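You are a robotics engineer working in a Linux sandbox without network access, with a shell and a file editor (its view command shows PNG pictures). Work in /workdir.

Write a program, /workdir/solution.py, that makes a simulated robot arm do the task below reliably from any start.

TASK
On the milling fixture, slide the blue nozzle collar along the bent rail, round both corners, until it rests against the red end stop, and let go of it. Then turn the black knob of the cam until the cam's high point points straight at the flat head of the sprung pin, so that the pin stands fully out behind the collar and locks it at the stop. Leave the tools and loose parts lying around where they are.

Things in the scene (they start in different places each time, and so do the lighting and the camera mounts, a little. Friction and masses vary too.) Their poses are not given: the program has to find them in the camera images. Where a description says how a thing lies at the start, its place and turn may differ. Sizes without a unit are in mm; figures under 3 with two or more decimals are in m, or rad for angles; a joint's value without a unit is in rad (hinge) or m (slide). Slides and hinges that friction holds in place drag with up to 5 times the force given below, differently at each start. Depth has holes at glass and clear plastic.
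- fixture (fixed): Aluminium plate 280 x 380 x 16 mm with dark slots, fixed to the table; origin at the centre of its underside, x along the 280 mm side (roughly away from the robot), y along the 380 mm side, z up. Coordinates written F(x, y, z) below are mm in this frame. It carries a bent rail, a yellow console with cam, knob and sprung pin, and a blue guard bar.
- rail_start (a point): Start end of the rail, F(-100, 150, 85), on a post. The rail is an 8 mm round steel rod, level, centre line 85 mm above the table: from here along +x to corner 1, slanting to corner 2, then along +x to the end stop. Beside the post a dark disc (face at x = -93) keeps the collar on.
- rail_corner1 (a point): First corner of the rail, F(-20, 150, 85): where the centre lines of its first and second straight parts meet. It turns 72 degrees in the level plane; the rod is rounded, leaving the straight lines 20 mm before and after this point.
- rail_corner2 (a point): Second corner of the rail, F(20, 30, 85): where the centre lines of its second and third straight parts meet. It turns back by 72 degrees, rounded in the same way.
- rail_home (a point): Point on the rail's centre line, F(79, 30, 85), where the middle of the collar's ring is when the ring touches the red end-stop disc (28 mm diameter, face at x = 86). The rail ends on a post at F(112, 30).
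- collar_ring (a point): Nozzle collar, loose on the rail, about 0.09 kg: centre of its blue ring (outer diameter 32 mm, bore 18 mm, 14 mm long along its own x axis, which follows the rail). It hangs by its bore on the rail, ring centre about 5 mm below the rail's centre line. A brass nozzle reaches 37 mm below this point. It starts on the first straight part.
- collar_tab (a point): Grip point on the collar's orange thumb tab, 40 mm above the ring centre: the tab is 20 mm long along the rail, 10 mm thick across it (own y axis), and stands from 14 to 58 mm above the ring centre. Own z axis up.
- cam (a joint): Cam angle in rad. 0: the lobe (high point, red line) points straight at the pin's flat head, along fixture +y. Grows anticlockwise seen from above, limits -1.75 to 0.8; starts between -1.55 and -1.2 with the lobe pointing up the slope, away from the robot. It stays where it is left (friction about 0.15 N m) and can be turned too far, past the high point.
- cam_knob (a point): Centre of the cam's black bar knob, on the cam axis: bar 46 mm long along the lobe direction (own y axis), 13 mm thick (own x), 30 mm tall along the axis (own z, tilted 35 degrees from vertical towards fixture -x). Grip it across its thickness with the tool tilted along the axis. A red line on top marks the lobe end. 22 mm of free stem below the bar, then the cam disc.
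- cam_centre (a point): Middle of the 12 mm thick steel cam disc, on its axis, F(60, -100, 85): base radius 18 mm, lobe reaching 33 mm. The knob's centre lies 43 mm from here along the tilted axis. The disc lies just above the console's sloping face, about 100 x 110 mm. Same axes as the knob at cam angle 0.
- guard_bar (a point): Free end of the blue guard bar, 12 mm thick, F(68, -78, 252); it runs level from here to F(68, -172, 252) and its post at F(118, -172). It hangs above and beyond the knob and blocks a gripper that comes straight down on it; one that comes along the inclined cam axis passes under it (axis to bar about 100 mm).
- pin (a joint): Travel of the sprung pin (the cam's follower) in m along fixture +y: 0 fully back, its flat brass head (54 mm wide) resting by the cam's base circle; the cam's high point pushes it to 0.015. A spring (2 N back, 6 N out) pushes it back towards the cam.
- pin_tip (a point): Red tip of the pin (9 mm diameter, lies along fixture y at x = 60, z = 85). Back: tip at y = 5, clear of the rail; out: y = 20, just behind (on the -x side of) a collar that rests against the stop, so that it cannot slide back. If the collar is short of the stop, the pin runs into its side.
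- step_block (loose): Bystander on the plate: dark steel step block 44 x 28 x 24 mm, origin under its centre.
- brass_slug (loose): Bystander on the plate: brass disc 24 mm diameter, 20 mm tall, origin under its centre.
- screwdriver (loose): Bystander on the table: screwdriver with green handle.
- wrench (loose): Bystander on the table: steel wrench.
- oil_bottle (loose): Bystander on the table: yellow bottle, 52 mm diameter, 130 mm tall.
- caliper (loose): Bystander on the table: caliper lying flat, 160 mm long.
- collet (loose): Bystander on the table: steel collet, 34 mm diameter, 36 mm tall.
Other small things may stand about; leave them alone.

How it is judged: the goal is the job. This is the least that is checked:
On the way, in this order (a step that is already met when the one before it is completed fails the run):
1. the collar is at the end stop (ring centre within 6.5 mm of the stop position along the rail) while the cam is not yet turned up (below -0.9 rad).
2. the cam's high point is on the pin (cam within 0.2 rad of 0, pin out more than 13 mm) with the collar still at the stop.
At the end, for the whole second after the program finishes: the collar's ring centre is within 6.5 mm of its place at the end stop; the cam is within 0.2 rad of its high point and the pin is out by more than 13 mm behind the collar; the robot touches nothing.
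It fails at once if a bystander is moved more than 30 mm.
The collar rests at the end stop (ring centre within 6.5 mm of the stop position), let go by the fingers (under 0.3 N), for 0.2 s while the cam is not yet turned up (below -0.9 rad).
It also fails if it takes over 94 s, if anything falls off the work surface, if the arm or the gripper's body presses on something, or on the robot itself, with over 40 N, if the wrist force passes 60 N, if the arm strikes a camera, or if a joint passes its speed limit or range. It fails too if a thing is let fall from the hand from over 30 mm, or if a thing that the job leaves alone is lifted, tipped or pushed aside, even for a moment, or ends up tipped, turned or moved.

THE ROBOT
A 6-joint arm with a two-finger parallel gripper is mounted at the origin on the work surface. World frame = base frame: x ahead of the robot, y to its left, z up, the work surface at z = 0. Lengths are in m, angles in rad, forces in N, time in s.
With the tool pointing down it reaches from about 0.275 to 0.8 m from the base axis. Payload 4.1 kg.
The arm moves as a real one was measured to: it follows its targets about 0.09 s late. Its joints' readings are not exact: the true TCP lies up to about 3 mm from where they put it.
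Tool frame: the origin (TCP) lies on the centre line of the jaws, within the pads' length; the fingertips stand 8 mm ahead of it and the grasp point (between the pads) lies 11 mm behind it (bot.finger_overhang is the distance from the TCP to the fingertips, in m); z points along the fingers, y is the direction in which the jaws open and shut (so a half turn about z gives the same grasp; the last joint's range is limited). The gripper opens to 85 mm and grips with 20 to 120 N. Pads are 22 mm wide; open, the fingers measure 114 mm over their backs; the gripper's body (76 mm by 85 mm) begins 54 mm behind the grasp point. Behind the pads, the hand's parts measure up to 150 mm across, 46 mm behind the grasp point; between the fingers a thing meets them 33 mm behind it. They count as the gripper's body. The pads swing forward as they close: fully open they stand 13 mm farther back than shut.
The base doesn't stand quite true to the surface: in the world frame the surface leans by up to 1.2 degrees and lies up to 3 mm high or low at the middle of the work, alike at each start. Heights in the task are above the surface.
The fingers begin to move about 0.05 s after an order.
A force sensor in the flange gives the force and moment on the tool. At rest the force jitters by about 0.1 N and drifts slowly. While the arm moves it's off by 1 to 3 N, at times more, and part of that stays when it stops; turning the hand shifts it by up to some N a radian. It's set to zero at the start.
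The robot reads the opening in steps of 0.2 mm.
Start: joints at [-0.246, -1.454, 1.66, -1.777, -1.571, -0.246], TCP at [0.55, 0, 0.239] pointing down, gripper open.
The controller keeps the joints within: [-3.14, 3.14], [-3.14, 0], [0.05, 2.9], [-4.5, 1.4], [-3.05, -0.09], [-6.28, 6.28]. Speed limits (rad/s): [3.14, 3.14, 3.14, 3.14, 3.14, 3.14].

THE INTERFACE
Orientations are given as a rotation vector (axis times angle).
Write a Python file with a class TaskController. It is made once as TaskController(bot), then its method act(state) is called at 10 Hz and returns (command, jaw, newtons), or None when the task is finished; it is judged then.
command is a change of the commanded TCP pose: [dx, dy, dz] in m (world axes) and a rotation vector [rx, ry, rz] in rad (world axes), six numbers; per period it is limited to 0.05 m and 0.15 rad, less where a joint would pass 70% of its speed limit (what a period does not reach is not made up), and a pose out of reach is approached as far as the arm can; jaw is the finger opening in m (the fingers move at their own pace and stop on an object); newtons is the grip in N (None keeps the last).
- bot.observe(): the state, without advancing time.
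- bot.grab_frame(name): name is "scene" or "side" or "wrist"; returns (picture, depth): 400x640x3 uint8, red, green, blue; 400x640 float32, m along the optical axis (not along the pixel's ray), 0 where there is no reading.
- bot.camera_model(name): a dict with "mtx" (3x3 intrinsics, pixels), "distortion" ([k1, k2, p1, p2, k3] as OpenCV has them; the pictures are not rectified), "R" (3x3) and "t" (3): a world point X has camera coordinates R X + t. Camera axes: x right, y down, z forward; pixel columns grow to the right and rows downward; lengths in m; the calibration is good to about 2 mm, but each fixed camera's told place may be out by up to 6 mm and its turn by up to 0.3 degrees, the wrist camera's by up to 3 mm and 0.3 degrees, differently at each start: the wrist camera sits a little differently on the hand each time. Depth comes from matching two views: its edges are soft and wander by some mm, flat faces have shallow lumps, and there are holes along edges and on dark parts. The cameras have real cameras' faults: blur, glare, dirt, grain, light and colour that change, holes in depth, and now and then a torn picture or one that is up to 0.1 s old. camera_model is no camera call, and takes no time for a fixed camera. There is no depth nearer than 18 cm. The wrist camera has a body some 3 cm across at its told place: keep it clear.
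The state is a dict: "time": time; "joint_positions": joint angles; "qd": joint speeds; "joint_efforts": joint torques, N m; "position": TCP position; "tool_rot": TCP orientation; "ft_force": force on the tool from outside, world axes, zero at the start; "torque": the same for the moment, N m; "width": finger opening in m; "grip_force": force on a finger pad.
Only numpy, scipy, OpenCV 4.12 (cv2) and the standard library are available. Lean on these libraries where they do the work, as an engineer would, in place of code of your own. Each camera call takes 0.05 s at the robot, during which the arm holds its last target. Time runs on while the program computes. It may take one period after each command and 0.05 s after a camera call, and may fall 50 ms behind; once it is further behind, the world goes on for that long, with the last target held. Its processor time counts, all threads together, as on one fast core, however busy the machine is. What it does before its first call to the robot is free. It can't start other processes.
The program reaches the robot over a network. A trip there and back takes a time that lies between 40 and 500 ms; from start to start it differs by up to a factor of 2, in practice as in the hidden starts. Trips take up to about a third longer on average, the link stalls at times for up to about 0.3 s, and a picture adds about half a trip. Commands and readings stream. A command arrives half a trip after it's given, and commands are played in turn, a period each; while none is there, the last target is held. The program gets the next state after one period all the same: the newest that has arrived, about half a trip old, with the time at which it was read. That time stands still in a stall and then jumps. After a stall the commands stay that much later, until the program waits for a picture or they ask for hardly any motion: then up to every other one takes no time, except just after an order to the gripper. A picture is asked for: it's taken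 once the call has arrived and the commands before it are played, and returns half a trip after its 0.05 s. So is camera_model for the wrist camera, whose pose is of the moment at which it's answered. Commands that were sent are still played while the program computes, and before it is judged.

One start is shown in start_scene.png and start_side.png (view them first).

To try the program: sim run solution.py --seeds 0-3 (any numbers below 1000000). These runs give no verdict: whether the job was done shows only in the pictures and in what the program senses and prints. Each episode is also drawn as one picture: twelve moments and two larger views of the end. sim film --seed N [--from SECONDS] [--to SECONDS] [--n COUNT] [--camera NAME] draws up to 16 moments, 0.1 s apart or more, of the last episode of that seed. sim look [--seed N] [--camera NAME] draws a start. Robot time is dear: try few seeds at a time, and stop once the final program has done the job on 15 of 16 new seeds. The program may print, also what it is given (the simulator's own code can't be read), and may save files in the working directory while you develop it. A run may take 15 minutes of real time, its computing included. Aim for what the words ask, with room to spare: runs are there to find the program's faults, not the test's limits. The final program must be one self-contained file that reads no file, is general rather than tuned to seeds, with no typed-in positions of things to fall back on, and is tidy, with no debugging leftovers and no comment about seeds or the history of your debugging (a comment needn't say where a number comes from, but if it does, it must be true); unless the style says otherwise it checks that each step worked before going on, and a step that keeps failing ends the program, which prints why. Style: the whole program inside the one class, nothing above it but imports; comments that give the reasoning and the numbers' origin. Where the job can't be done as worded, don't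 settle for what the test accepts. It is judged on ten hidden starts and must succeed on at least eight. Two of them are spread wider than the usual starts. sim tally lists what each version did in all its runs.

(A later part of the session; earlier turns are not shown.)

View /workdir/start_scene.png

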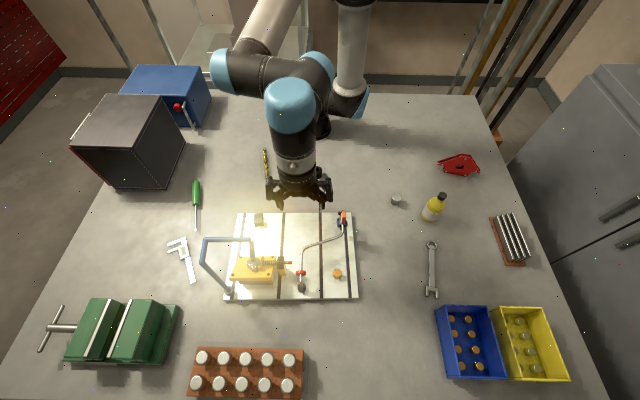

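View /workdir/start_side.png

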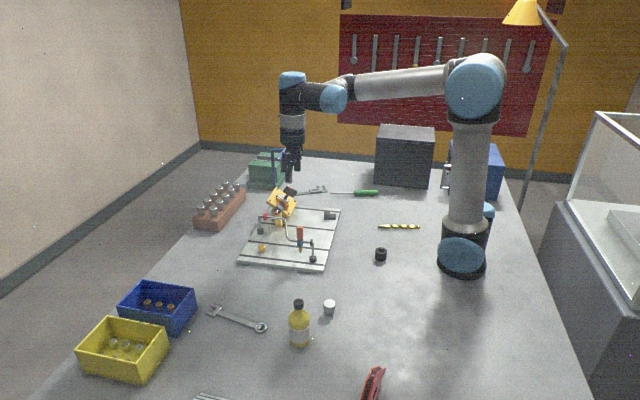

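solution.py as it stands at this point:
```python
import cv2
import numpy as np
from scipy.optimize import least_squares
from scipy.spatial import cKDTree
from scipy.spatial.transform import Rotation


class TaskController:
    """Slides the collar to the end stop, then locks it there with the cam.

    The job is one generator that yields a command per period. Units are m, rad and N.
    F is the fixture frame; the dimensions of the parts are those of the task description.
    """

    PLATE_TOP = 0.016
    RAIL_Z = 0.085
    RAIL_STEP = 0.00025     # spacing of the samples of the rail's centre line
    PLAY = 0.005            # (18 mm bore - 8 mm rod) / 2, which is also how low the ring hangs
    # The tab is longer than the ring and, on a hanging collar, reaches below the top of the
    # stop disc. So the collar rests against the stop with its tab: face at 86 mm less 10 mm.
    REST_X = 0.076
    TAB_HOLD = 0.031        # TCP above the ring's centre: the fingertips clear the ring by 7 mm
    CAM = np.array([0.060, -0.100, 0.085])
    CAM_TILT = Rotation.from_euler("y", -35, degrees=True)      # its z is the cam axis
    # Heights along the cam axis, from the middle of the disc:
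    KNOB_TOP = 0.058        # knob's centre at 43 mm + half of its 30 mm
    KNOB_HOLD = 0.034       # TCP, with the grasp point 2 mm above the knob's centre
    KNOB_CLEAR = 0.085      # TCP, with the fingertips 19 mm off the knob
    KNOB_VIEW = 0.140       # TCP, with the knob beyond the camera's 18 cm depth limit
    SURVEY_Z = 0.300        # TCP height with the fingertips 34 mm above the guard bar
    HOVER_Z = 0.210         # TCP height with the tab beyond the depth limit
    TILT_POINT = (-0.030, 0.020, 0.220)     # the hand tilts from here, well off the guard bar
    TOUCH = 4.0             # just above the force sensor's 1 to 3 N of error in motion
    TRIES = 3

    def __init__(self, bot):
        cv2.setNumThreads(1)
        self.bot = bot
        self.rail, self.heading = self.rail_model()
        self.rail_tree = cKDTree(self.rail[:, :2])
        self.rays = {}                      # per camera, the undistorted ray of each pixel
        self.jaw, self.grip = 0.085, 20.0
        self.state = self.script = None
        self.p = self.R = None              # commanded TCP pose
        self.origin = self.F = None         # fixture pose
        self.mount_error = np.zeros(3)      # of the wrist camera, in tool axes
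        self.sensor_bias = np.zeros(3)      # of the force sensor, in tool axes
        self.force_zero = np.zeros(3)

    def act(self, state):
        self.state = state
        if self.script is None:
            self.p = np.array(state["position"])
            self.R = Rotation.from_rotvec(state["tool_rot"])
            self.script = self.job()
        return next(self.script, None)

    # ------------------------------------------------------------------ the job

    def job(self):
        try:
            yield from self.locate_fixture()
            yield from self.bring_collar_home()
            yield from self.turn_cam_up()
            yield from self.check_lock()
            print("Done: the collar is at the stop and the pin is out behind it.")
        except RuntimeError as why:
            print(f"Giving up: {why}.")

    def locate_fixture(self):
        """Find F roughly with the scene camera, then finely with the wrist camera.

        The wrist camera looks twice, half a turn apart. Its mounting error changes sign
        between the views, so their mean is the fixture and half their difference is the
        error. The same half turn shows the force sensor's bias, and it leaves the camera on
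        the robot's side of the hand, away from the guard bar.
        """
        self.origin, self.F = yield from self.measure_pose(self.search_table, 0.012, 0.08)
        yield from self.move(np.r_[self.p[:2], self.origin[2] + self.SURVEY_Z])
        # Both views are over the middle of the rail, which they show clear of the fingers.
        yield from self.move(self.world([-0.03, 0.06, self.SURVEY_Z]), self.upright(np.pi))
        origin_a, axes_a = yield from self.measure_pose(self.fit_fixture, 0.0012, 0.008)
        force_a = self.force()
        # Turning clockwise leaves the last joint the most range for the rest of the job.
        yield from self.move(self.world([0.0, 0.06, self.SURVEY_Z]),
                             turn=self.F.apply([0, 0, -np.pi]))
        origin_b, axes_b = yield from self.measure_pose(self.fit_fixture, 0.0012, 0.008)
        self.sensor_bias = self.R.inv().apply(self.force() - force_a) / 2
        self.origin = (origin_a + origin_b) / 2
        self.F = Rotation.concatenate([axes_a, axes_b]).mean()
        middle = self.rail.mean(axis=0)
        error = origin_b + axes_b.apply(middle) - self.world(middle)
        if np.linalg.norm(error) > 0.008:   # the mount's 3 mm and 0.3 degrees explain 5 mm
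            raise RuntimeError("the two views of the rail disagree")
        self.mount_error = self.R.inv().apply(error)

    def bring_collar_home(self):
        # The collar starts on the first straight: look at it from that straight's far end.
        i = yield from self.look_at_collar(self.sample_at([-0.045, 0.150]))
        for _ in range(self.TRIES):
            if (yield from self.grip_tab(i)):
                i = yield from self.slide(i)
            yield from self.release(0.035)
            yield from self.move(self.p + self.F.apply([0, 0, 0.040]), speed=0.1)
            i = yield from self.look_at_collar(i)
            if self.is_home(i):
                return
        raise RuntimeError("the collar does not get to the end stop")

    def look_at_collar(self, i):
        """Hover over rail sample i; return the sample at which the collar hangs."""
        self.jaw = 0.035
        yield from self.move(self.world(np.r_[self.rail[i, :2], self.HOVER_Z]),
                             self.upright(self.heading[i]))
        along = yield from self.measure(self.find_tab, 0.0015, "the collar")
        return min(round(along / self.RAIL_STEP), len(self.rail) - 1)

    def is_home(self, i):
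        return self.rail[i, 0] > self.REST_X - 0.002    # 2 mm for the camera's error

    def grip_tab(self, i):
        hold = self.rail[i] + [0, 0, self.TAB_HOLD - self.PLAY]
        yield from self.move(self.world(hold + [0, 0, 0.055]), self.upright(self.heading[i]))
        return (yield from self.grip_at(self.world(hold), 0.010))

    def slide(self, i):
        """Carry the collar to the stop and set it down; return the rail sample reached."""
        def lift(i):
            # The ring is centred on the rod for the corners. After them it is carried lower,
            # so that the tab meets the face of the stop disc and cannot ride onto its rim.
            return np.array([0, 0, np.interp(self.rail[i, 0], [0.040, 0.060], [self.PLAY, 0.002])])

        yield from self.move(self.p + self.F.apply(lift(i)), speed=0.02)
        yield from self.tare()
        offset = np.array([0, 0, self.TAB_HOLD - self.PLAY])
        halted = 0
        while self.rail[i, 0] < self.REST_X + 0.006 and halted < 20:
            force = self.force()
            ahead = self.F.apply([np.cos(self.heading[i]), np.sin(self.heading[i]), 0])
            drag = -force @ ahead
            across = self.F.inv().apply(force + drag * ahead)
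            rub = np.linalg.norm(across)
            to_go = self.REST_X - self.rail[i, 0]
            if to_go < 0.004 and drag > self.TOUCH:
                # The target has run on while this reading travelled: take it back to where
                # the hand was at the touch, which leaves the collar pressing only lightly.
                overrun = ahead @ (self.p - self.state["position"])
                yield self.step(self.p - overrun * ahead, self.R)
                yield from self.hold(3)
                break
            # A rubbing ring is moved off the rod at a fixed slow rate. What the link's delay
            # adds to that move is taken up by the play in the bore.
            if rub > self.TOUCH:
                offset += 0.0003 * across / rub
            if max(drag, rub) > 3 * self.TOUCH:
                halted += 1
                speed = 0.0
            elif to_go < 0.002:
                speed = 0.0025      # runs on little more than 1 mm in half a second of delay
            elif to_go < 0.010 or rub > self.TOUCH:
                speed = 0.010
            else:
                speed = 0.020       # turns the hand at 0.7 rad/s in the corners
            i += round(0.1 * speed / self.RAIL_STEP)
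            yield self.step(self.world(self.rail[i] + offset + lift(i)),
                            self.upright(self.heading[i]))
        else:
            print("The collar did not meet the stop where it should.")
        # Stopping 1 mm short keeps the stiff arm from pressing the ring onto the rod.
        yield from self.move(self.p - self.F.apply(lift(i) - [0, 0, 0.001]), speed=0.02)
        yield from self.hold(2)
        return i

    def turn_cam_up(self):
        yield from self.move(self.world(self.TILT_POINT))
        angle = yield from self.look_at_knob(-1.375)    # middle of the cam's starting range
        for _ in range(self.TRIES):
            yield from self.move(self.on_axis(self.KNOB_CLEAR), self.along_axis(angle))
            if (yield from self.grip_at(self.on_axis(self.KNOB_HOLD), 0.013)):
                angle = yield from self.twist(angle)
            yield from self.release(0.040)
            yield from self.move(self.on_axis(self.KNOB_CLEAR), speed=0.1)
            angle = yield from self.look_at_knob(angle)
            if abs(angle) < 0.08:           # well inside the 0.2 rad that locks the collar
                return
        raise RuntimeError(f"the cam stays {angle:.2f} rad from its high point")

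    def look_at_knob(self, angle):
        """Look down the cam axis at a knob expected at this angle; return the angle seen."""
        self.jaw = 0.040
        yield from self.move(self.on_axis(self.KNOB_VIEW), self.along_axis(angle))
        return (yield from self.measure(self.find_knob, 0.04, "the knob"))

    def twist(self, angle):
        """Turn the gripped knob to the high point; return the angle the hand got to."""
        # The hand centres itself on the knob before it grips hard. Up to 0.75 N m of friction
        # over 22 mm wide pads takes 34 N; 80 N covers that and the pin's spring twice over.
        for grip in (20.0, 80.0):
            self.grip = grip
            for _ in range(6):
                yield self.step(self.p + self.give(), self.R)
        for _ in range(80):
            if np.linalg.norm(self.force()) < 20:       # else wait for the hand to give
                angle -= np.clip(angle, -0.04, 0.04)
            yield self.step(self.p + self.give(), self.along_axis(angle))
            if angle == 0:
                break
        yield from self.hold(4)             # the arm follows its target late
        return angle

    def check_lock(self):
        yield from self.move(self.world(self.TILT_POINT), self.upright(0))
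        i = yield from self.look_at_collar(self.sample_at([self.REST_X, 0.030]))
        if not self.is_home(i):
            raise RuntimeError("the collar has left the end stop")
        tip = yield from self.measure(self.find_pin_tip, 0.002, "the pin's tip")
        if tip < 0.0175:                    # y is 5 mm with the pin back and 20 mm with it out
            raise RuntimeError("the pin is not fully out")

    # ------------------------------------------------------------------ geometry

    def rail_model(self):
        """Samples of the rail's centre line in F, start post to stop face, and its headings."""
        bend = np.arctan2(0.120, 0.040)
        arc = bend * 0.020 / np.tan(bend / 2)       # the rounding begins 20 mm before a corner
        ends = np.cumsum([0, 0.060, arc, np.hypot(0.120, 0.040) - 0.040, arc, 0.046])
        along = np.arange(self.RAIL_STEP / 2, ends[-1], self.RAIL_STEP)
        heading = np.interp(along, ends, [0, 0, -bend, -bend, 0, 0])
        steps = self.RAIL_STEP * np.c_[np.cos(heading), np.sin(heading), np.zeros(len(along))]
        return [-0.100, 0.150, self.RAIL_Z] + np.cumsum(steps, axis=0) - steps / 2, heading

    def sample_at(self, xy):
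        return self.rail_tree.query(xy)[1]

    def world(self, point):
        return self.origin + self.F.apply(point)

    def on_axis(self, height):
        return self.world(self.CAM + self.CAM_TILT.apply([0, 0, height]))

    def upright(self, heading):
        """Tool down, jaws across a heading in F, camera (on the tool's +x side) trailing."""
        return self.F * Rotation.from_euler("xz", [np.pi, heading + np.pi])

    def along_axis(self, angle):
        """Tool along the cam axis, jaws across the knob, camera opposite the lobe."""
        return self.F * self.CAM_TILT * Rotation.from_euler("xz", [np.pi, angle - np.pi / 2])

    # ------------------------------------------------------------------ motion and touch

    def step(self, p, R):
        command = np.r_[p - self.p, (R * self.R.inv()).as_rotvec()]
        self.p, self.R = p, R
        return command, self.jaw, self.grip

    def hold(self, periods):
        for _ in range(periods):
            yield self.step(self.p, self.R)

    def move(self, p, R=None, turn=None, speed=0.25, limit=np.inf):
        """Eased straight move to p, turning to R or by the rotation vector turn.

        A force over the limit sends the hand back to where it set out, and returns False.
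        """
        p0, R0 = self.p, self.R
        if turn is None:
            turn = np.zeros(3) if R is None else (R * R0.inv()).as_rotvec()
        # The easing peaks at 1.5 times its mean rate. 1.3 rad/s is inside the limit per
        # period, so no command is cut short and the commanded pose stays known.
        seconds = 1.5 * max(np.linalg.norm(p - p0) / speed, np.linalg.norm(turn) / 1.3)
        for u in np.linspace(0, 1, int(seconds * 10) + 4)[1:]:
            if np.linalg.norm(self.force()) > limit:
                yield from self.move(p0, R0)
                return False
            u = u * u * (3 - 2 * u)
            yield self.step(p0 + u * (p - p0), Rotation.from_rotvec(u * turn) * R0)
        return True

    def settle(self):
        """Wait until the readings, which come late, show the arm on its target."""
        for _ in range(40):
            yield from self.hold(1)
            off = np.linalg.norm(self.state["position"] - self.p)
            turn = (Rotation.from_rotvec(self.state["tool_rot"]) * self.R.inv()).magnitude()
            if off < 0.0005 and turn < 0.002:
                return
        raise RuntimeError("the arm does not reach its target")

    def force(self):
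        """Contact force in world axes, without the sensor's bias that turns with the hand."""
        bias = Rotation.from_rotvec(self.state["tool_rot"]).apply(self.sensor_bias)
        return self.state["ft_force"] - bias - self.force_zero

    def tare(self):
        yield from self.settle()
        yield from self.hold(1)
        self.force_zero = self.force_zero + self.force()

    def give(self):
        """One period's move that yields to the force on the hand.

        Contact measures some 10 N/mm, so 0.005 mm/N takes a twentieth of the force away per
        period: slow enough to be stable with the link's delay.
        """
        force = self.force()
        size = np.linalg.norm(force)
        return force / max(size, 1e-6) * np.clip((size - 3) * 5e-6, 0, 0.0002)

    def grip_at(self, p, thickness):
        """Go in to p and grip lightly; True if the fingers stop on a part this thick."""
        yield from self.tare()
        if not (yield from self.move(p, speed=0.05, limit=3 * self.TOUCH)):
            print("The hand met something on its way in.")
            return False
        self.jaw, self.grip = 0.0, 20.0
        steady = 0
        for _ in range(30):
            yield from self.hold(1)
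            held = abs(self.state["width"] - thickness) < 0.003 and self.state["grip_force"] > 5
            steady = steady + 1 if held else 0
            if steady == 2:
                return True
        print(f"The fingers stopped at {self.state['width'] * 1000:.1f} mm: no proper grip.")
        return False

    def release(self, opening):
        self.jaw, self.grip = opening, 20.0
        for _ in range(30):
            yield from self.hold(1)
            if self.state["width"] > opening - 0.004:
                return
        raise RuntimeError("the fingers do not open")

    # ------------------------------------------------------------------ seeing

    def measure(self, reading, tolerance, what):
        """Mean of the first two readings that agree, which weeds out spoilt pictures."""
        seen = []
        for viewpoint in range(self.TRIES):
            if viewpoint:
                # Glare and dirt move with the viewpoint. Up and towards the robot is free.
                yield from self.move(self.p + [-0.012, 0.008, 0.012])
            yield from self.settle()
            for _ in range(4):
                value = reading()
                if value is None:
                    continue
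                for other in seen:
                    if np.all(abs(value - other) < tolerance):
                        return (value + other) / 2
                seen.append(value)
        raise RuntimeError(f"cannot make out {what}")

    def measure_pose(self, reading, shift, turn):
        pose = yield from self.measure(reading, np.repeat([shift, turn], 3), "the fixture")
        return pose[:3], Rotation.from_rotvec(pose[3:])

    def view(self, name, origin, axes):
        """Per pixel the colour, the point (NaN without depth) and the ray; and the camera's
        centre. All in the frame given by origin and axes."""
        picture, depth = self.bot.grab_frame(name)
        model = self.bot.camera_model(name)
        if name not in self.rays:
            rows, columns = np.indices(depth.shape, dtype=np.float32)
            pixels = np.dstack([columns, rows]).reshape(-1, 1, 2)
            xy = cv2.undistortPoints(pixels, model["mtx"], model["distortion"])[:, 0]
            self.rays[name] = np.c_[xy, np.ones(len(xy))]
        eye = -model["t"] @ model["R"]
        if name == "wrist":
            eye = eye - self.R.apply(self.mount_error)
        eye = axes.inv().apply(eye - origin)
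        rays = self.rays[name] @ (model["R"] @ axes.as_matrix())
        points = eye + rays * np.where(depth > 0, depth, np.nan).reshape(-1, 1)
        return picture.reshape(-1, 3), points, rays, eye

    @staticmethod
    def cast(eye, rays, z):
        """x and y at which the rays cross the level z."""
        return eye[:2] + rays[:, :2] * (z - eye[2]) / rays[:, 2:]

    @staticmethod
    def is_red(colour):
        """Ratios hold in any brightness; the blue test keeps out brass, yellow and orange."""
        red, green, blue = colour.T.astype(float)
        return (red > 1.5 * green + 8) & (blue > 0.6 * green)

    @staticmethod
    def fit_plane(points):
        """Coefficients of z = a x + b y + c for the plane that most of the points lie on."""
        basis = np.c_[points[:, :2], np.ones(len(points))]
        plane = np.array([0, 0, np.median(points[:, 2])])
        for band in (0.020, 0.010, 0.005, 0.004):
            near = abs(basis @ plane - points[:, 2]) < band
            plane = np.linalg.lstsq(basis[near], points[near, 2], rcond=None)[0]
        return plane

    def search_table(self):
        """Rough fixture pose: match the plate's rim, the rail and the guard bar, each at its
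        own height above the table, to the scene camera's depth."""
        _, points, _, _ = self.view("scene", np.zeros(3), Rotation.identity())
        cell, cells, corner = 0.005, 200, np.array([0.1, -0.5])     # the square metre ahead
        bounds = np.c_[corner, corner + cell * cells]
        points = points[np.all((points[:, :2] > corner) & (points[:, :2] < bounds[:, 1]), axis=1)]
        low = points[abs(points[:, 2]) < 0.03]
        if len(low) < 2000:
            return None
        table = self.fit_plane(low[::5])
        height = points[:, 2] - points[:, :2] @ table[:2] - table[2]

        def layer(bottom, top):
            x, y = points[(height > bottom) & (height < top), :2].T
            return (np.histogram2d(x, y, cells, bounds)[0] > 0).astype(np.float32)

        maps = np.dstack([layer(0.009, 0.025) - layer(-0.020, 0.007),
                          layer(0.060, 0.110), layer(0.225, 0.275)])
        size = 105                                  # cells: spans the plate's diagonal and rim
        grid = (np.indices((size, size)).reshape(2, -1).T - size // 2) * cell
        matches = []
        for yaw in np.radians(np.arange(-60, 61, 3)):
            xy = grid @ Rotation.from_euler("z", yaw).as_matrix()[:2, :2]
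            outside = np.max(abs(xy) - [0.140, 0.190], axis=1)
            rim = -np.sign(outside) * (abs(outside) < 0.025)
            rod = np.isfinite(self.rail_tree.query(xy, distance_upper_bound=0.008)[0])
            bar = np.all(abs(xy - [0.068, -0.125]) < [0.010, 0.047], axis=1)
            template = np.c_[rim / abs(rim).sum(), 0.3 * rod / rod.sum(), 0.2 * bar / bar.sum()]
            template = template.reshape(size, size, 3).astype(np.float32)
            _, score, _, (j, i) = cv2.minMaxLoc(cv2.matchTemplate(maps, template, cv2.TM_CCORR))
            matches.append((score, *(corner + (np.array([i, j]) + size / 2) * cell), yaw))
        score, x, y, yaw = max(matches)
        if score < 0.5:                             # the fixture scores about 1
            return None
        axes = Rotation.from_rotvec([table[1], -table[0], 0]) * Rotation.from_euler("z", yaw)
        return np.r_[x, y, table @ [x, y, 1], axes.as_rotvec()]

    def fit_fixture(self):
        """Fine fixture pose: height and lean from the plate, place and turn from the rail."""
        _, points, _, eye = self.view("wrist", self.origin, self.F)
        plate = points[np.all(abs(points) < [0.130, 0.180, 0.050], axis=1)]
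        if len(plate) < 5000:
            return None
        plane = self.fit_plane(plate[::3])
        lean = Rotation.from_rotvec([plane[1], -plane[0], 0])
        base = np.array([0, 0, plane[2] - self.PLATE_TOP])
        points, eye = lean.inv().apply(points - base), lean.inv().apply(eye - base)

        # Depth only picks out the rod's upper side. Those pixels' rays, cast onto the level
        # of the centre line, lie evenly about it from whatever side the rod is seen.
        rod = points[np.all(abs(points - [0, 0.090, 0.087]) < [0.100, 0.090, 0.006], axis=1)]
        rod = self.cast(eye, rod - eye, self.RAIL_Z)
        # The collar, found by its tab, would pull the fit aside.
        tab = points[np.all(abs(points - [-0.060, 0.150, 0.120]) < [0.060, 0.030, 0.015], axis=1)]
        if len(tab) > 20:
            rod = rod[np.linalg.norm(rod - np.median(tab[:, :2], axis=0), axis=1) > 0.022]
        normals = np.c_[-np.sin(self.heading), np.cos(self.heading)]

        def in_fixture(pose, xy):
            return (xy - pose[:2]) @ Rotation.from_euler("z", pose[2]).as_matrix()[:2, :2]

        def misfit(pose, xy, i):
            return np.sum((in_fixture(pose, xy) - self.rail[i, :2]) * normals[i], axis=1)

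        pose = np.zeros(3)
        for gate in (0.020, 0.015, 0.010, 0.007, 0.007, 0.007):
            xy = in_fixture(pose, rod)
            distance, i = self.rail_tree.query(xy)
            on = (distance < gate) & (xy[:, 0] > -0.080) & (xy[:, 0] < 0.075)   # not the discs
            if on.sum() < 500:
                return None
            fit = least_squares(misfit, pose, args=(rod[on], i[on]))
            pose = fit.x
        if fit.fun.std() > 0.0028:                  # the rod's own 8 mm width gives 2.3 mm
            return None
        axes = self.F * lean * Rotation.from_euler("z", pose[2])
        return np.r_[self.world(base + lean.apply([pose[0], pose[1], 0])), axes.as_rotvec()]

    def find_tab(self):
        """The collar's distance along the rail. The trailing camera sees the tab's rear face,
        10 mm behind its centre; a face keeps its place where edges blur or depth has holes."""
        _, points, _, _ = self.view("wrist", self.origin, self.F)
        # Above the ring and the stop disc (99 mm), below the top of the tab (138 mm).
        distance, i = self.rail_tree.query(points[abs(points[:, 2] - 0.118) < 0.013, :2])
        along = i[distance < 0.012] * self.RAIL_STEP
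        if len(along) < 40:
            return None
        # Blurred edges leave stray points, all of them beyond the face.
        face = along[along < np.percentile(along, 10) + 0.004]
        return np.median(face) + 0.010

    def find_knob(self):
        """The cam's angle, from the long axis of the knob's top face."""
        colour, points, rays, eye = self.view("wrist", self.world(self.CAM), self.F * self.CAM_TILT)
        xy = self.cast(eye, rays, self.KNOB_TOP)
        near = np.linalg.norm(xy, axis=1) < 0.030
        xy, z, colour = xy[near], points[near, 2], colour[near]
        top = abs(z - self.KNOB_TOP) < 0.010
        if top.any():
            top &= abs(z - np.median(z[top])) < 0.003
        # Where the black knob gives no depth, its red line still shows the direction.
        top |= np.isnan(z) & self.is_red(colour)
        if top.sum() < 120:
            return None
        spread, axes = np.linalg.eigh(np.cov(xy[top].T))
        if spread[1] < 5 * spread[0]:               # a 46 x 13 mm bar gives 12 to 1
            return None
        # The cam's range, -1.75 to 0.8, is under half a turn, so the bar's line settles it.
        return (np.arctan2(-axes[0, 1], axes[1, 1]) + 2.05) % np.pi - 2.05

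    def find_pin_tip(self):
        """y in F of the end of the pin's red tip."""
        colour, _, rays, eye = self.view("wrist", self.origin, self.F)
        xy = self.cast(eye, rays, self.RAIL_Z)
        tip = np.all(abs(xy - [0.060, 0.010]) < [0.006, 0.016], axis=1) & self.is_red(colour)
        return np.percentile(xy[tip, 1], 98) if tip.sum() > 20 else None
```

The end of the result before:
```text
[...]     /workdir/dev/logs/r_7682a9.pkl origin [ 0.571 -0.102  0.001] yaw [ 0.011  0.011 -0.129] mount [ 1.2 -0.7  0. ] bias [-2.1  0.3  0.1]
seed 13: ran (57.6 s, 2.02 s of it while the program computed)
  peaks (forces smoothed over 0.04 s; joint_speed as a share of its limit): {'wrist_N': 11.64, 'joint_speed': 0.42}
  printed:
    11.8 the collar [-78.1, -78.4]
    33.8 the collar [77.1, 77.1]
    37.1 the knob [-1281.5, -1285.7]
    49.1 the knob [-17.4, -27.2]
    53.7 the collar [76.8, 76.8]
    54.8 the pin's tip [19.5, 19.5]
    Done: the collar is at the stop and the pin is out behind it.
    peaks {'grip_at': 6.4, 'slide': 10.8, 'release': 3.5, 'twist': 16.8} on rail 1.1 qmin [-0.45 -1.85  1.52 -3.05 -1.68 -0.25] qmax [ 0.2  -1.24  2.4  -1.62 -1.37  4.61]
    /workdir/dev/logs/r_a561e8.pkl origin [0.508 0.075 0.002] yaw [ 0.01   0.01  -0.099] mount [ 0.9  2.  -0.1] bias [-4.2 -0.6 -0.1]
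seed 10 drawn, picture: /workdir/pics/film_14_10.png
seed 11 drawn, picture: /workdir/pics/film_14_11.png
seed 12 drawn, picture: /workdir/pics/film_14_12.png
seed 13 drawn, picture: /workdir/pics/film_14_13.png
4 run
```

```bash
cd /workdir; sim film --seed 11 --from 35 --to 55 --n 12 --camera side; cat > dev/ends.py <<'E'
import sys,cv2,numpy as np
ims=[]
for f in sys.argv[1:]:
    im=cv2.imread(f)[675:,:600].copy(); cv2.putText(im,f.split('_')[-1][:-4],(520,30),0,.9,(0,0,255),2); ims.append(cv2.resize(im[:330],(480,264)))
while len(ims)%4: ims.append(0*ims[0])
cv2.imwrite('/workdir/dev/o.png',np.vstack([np.hstack(ims[i:i+4]) for i in range(0,len(ims),4)]))
E
python3 dev/ends.py pics/film_14_1?.png; ls -t pics | head -3
```

View /workdir/dev/o.png

```text
picture: /workdir/pics/part_0_11.png
part_0_11.png
film_14_13.png
film_14_12.png
```

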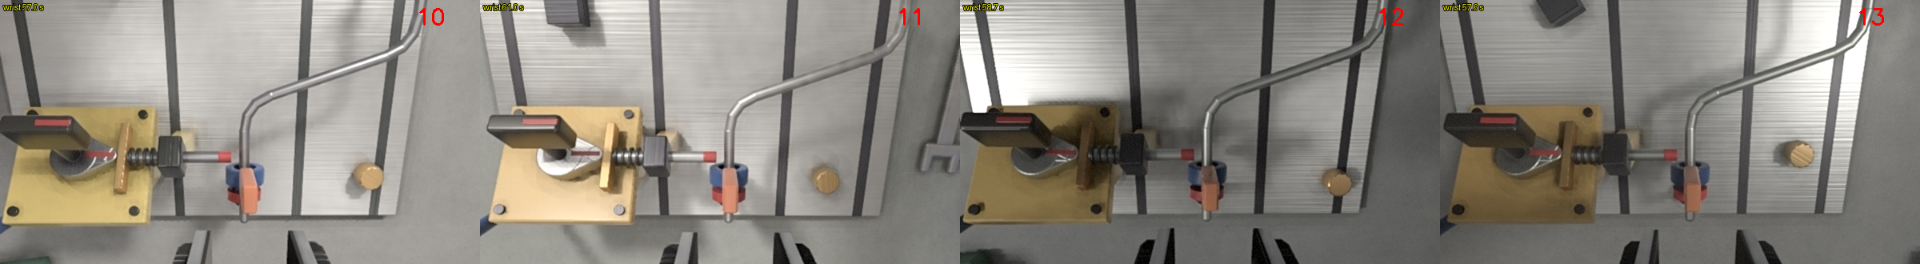

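View /workdir/pics/part_0_11.png

```bash
cd /workdir/dev; cat > clear.py <<'E'
import sys,pickle,numpy as np
from scipy.spatial.transform import Rotation
seg=lambda a,b:np.linspace(a,b,60)
G=np.vstack([seg([68,-78,252],[68,-172,252]),seg([68,-172,252],[118,-172,252]),seg([118,-172,252],[118,-172,16])])/1e3
for f in sys.argv[1:]:
    d=pickle.load(open(f,'rb')); W=d['origin']+d['F'].apply(G); best={}
    for l in d['log']:
        st=l['st']; P=Rotation.from_rotvec(st['tool_rot']).inv().apply(W-st['position'])
        box=lambda c,h:np.linalg.norm(np.maximum(abs(P-c)-h,0),axis=1).min()-.006
        for k,v in dict(cam=np.linalg.norm(P-[.077,0,-.134],axis=1).min()-.021,hand=box([0,0,-.07],[.02,.075,.035]),fing=box([0,0,-.015],[.012,st['width']/2+.015,.023]),body=box([0,0,-.165],[.043,.043,.10])).items():
            if v<best.get(k,(9,))[0]: best[k]=(round(v,3).item(),st['time'],l['ph'].split('/')[0])
    print(best)
E
python3 clear.py logs/r_c6e324.pkl logs/r_486a06.pkl logs/r_a561e8.pkl
```

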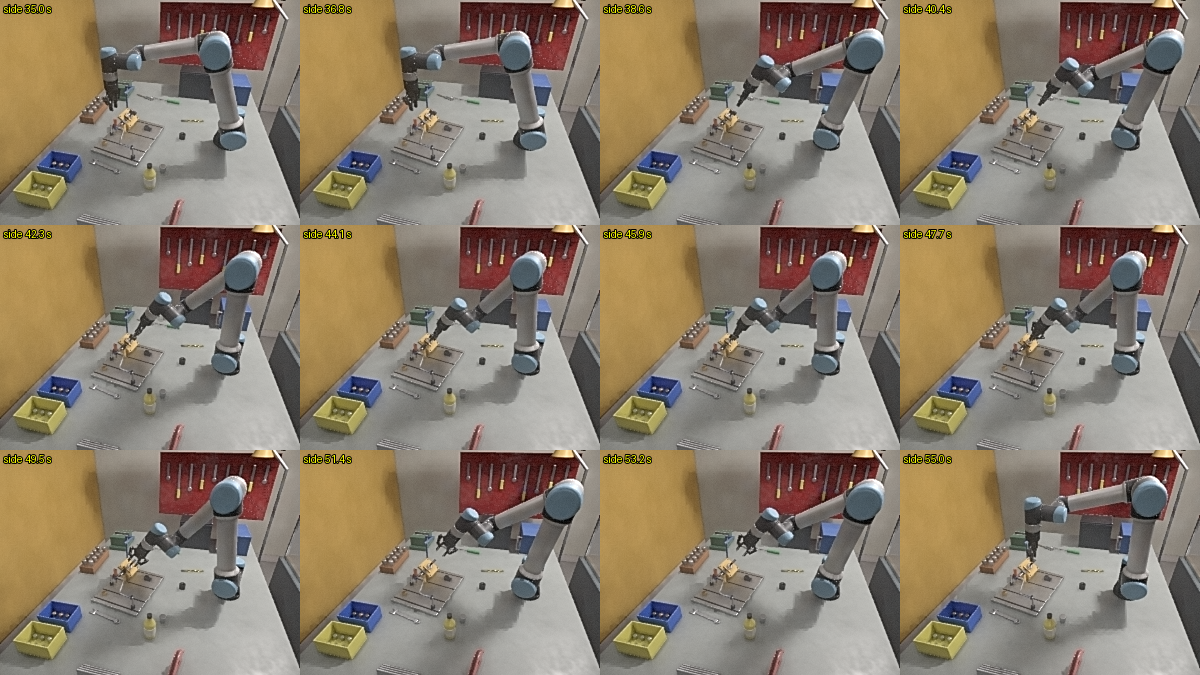

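```text
{'cam': (0.087, 45.825, 'turn_cam_up'), 'hand': (0.018, 45.025, 'turn_cam_up'), 'fing': (0.059, 50.3667, 'check_lock'), 'body': (0.035, 43.7167, 'turn_cam_up')}
{'cam': (0.088, 49.1083, 'turn_cam_up'), 'hand': (0.02, 48.5083, 'turn_cam_up'), 'fing': (0.021, 2.35, 'locate_fixture'), 'body': (0.036, 47.0833, 'turn_cam_up')}
{'cam': (0.088, 47.4333, 'turn_cam_up'), 'hand': (0.015, 0.0, 'locate_fixture'), 'fing': (-0.002, 0.0, 'locate_fixture'), 'body': (0.036, 44.725, 'turn_cam_up')}
```

```bash
cd /workdir; python3 - <<'E'
s=open('solution.py').read()
def rep(a,b):
    global s
    assert s.count(a)==1,a
    s=s.replace(a,b)
rep('''        self.origin, self.F = yield from self.measure_pose(self.search_table, 0.012, 0.08)
        yield from self.move(np.r_[self.p[:2], self.origin[2] + self.SURVEY_Z])
''','''        # The fingers may start right beside the guard bar, so the first move is straight up.
        yield from self.move(np.r_[self.p[:2], self.SURVEY_Z])
        self.origin, self.F = yield from self.measure_pose(self.search_table, 0.012, 0.08)
''')
rep('''look at it from that straight's far end.
        i = yield from self.look_at_collar(self.sample_at([-0.045, 0.150]))''','''look from over the middle of that.
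        i = yield from self.look_at_collar(self.sample_at([-0.065, 0.150]))''')
rep("# Glare and dirt move with the viewpoint. Up and towards the robot is free.","# Glare and dirt move with the viewpoint. This way leads off the guard bar.")
open('solution.py','w').write(s)
E
cat > dev/fault.py <<'E'

_B2=TaskController
class TaskController(_B2):
    """wrong fixture pose, no depth on the knob, first twist cut short, first looks spoilt"""
    n_tw=0; n_tab=0
    def locate_fixture(s):
        yield from super().locate_fixture()
        s.origin=s.origin+s.F.apply([0,.005,.002])
    def find_tab(s):
        s.n_tab+=1
        return None if s.n_tab<=4 else super().find_tab()
    def find_knob(s):
        v=s.view
        def blind(*a):
            c,p,r,e=v(*a); p[p[:,2]>.02]=np.nan; return c,p,r,e
        s.view=blind
        try: return super().find_knob()
        finally: del s.view
    def twist(s,a):
        s.n_tw+=1
        if s.n_tw>1: return (yield from super().twist(a))
        g=super().twist(a)
        for _ in range(35): yield next(g)
        yield from s.hold(4)
        return a+23*.04
E
cat solution.py dev/wrap.py dev/fault.py > dev/runf.py; sim run dev/runf.py --seeds 13-14
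```

```text
seed 13: ran (67.18 s, 1.65 s of it while the program computed)
  peaks (forces smoothed over 0.04 s; joint_speed as a share of its limit): {'wrist_N': 26.57, 'joint_speed': 0.42}
  printed:
    12.7 the collar [None, None, None, None, -77.6, -76.9]
    35.2 the collar [77.1, 77.1]
    38.7 the knob [-1287.5, -1286.3]
    49.6 the knob [-414.6, -423.2]
    59.1 the knob [5.5, 6.3]
    63.5 the collar [76.8, 76.8]
    64.8 the pin's tip [14.8, 14.8]
    Giving up: the pin is not fully out.
    peaks {'grip_at': 26.5, 'slide': 13.1, 'release': 17.1, 'twist': 25.8} on rail 6.6 qmin [-0.44 -1.85  1.52 -3.05 -1.68 -0.25] qmax [ 0.22 -1.24  2.4  -1.62 -1.37  4.62]
    /workdir/dev/logs/r_c78345.pkl origin [0.509 0.08  0.004] yaw [ 0.01   0.01  -0.097] mount [ 0.9  2.  -0.1] bias [-4.1 -0.8  0.2]
seed 14: ran (71.17 s, 1.41 s of it while the program computed)
  peaks (forces smoothed over 0.04 s; joint_speed as a share of its limit): {'wrist_N': 42.55, 'joint_speed': 0.42}
  printed:
    13.7 the collar [None, None, None, None, -58.9, -58.6]
    36.2 the collar [76.6, 76.8]
    39.9 the knob [-1273.8, -1282.5]
    51.5 the knob [-523.4, -522.3]
    62.2 the knob [1.7, 3.1]
    67.0 the collar [76.6, 76.3]
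    68.4 the pin's tip [13.6, 13.6]
    Giving up: the pin is not fully out.
    peaks {'grip_at': 41.4, 'slide': 15.0, 'release': 14.6, 'twist': 41.6} on rail 5.7 qmin [-0.55 -1.75  1.52 -2.95 -1.61 -0.25] qmax [ 0.16 -1.24  2.31 -1.62 -1.18  4.32]
    /workdir/dev/logs/r_0c7bb0.pkl origin [0.516 0.062 0.003] yaw [0.011 0.009 0.165] mount [-0.8  0.4 -0. ] bias [-0.1  1.   0.3]
seed 13 drawn, picture: /workdir/pics/film_16_13.png
seed 14 drawn, picture: /workdir/pics/film_16_14.png
2 run
```

```bash
cd /workdir; sed -i 's/keeps out brass, yellow and orange\./keeps out brass and yellow./' solution.py; sim run solution.py --seeds 100-107 | tee dev/final1.txt; python3 dev/ends.py $(grep -o '/workdir/pics/film.*png' dev/final1.txt)
```

View /workdir/dev/o.png

```text
seed 100: ran (57.73 s, 1.18 s of it while the program computed)
  peaks (forces smoothed over 0.04 s; joint_speed as a share of its limit): {'wrist_N': 9.32, 'joint_speed': 0.47}
  printed:
    Done: the collar is at the stop and the pin is out behind it.
seed 101: ran (58.46 s, 1.88 s of it while the program computed)
  peaks (forces smoothed over 0.04 s; joint_speed as a share of its limit): {'wrist_N': 14.26, 'joint_speed': 0.4}
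  printed:
    Done: the collar is at the stop and the pin is out behind it.
seed 102: ran (53.54 s, 1.06 s of it while the program computed)
  peaks (forces smoothed over 0.04 s; joint_speed as a share of its limit): {'wrist_N': 9.85, 'joint_speed': 0.41}
  printed:
    Done: the collar is at the stop and the pin is out behind it.
seed 103: ran (54.65 s, 1.93 s of it while the program computed)
  peaks (forces smoothed over 0.04 s; joint_speed as a share of its limit): {'wrist_N': 13.38, 'joint_speed': 0.4}
  printed:
    Done: the collar is at the stop and the pin is out behind it.
seed 104: ran (55.58 s, 1.11 s of it while the program computed)
  peaks (forces smoothed over 0.04 s; joint_speed as a share of its limit): {'wrist_N': 8.42, 'joint_speed': 0.45}
  printed:
    Done: the collar is at the stop and the pin is out behind it.
seed 105: ran (59.66 s, 1.12 s of it while the program computed)
  peaks (forces smoothed over 0.04 s; joint_speed as a share of its limit): {'wrist_N': 12.67, 'joint_speed': 0.41}
  printed:
    Done: the collar is at the stop and the pin is out behind it.
seed 106: ran (53.77 s, 1.32 s of it while the program computed)
  peaks (forces smoothed over 0.04 s; joint_speed as a share of its limit): {'wrist_N': 11.26, 'joint_speed': 0.41}
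  printed:
    Done: the collar is at the stop and the pin is out behind it.
seed 107: ran (54.38 s, 1.05 s of it while the program computed)
  peaks (forces smoothed over 0.04 s; joint_speed as a share of its limit): {'wrist_N': 8.69, 'joint_speed': 0.4}
  printed:
    Done: the collar is at the stop and the pin is out behind it.
seed 100 drawn, picture: /workdir/pics/film_24_100.png
seed 101 drawn, picture: /workdir/pics/film_24_101.png
seed 102 drawn, picture: /workdir/pics/film_24_102.png
seed 103 drawn, picture: /workdir/pics/film_24_103.png
seed 104 drawn, picture: /workdir/pics/film_24_104.png
seed 105 drawn, picture: /workdir/pics/film_24_105.png
seed 106 drawn, picture: /workdir/pics/film_24_106.png
seed 107 drawn, picture: /workdir/pics/film_24_107.png
8 run
```

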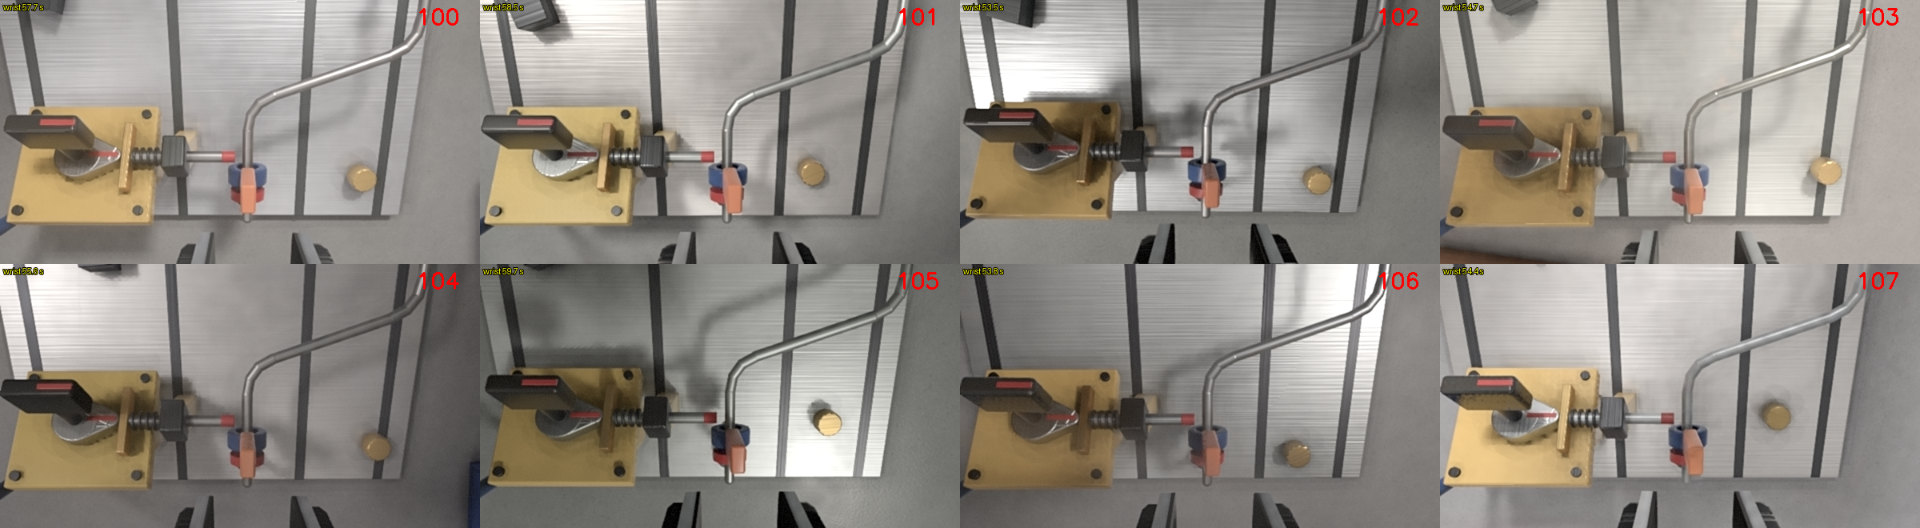

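```bash
cd /workdir; sim run solution.py --seeds 108-115 | tee dev/final2.txt | grep -v drawn; python3 dev/ends.py $(grep -o '/workdir/pics/film.*png' dev/final2.txt); sim tally; grep -o '/workdir/pics/film.*png' dev/final2.txt | tail -1
```

View /workdir/dev/o.png

```text
seed 108: ran (55.53 s, 1.48 s of it while the program computed)
  peaks (forces smoothed over 0.04 s; joint_speed as a share of its limit): {'wrist_N': 9.22, 'joint_speed': 0.42}
  printed:
    Done: the collar is at the stop and the pin is out behind it.
seed 109: ran (54.61 s, 1.23 s of it while the program computed)
  peaks (forces smoothed over 0.04 s; joint_speed as a share of its limit): {'wrist_N': 9.77, 'joint_speed': 0.42}
  printed:
    Done: the collar is at the stop and the pin is out behind it.
seed 110: ran (61.74 s, 1.23 s of it while the program computed)
  peaks (forces smoothed over 0.04 s; joint_speed as a share of its limit): {'wrist_N': 13.09, 'joint_speed': 0.45}
  printed:
    Done: the collar is at the stop and the pin is out behind it.
seed 111: ran (58.46 s, 1.62 s of it while the program computed)
  peaks (forces smoothed over 0.04 s; joint_speed as a share of its limit): {'wrist_N': 13.39, 'joint_speed': 0.41}
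  printed:
    Done: the collar is at the stop and the pin is out behind it.
seed 112: ran (56.76 s, 1.02 s of it while the program computed)
  peaks (forces smoothed over 0.04 s; joint_speed as a share of its limit): {'wrist_N': 14.52, 'joint_speed': 0.41}
  printed:
    Done: the collar is at the stop and the pin is out behind it.
seed 113: ran (56.83 s, 1.88 s of it while the program computed)
  peaks (forces smoothed over 0.04 s; joint_speed as a share of its limit): {'wrist_N': 10.74, 'joint_speed': 0.41}
  printed:
    Done: the collar is at the stop and the pin is out behind it.
seed 114: ran (59.07 s, 1.65 s of it while the program computed)
  peaks (forces smoothed over 0.04 s; joint_speed as a share of its limit): {'wrist_N': 15.44, 'joint_speed': 0.41}
  printed:
    Done: the collar is at the stop and the pin is out behind it.
seed 115: ran (57.4 s, 1.48 s of it while the program computed)
  peaks (forces smoothed over 0.04 s; joint_speed as a share of its limit): {'wrist_N': 18.89, 'joint_speed': 0.4}
  printed:
    Done: the collar is at the stop and the pin is out behind it.
8 run
version 1, dev/probe0.py: 2 runs, on seeds 0-1; peak wrist force 0 N, highest fall 0 mm, largest shift of a thing to be left alone 0 mm
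version 2, dev/probe1.py: 4 runs, on seeds 2-5; peak wrist force 2 N, highest fall 0 mm, largest shift of a thing to be left alone 0 mm
version 3, dev/run.py: 2 runs, on seeds 2-3; peak wrist force 49 N, highest fall 1 mm, largest shift of a thing to be left alone 0 mm
version 4, dev/run.py: 2 runs, on seeds 3-4; peak wrist force 17 N, highest fall 0 mm, largest shift of a thing to be left alone 0 mm
version 5, dev/run.py: 4 runs, on seeds 10-13; peak wrist force 13 N, highest fall 0 mm, largest shift of a thing to be left alone 0 mm
version 6, dev/runf.py: 2 runs, on seeds 13-14; peak wrist force 42 N, highest fall 0 mm, largest shift of a thing to be left alone 0 mm
version 7, solution.py as it stands: 16 runs, on seeds 100-115; peak wrist force 19 N, highest fall 0 mm, largest shift of a thing to be left alone 0 mm
/workdir/pics/film_32_115.png
```

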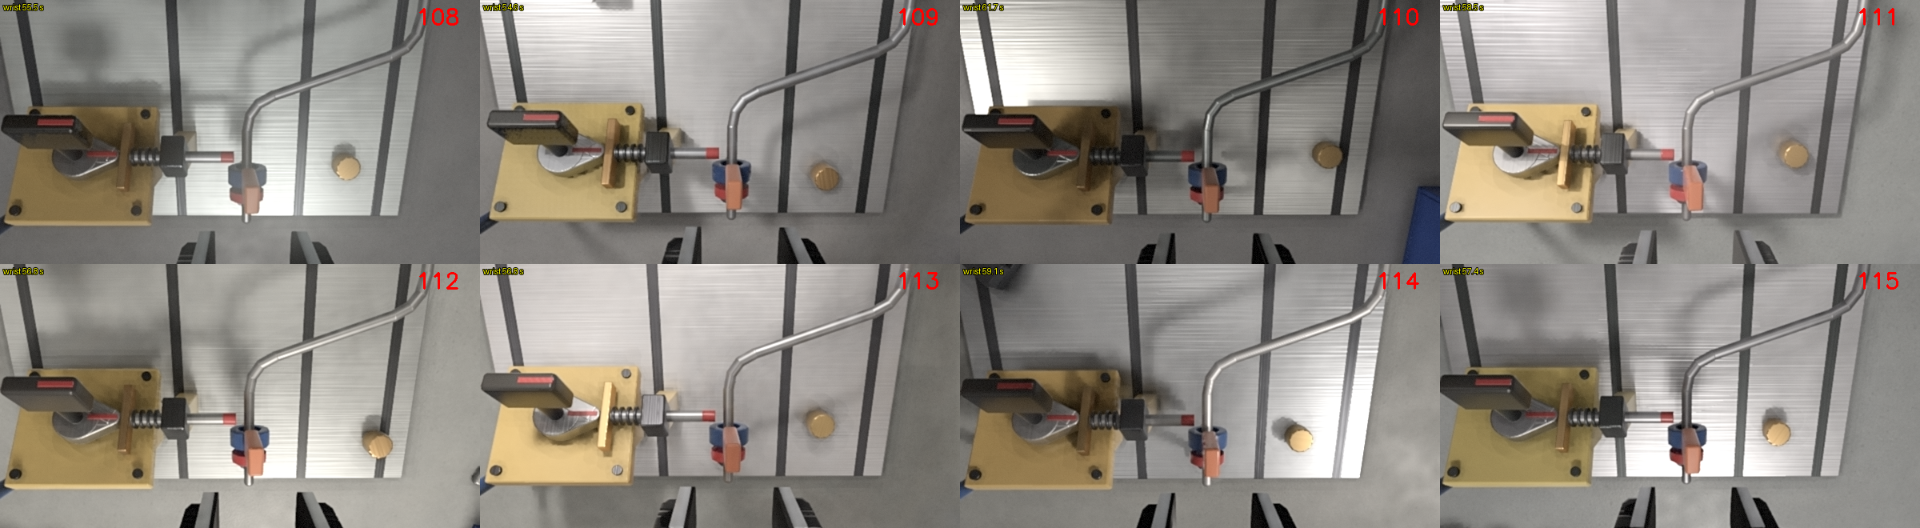

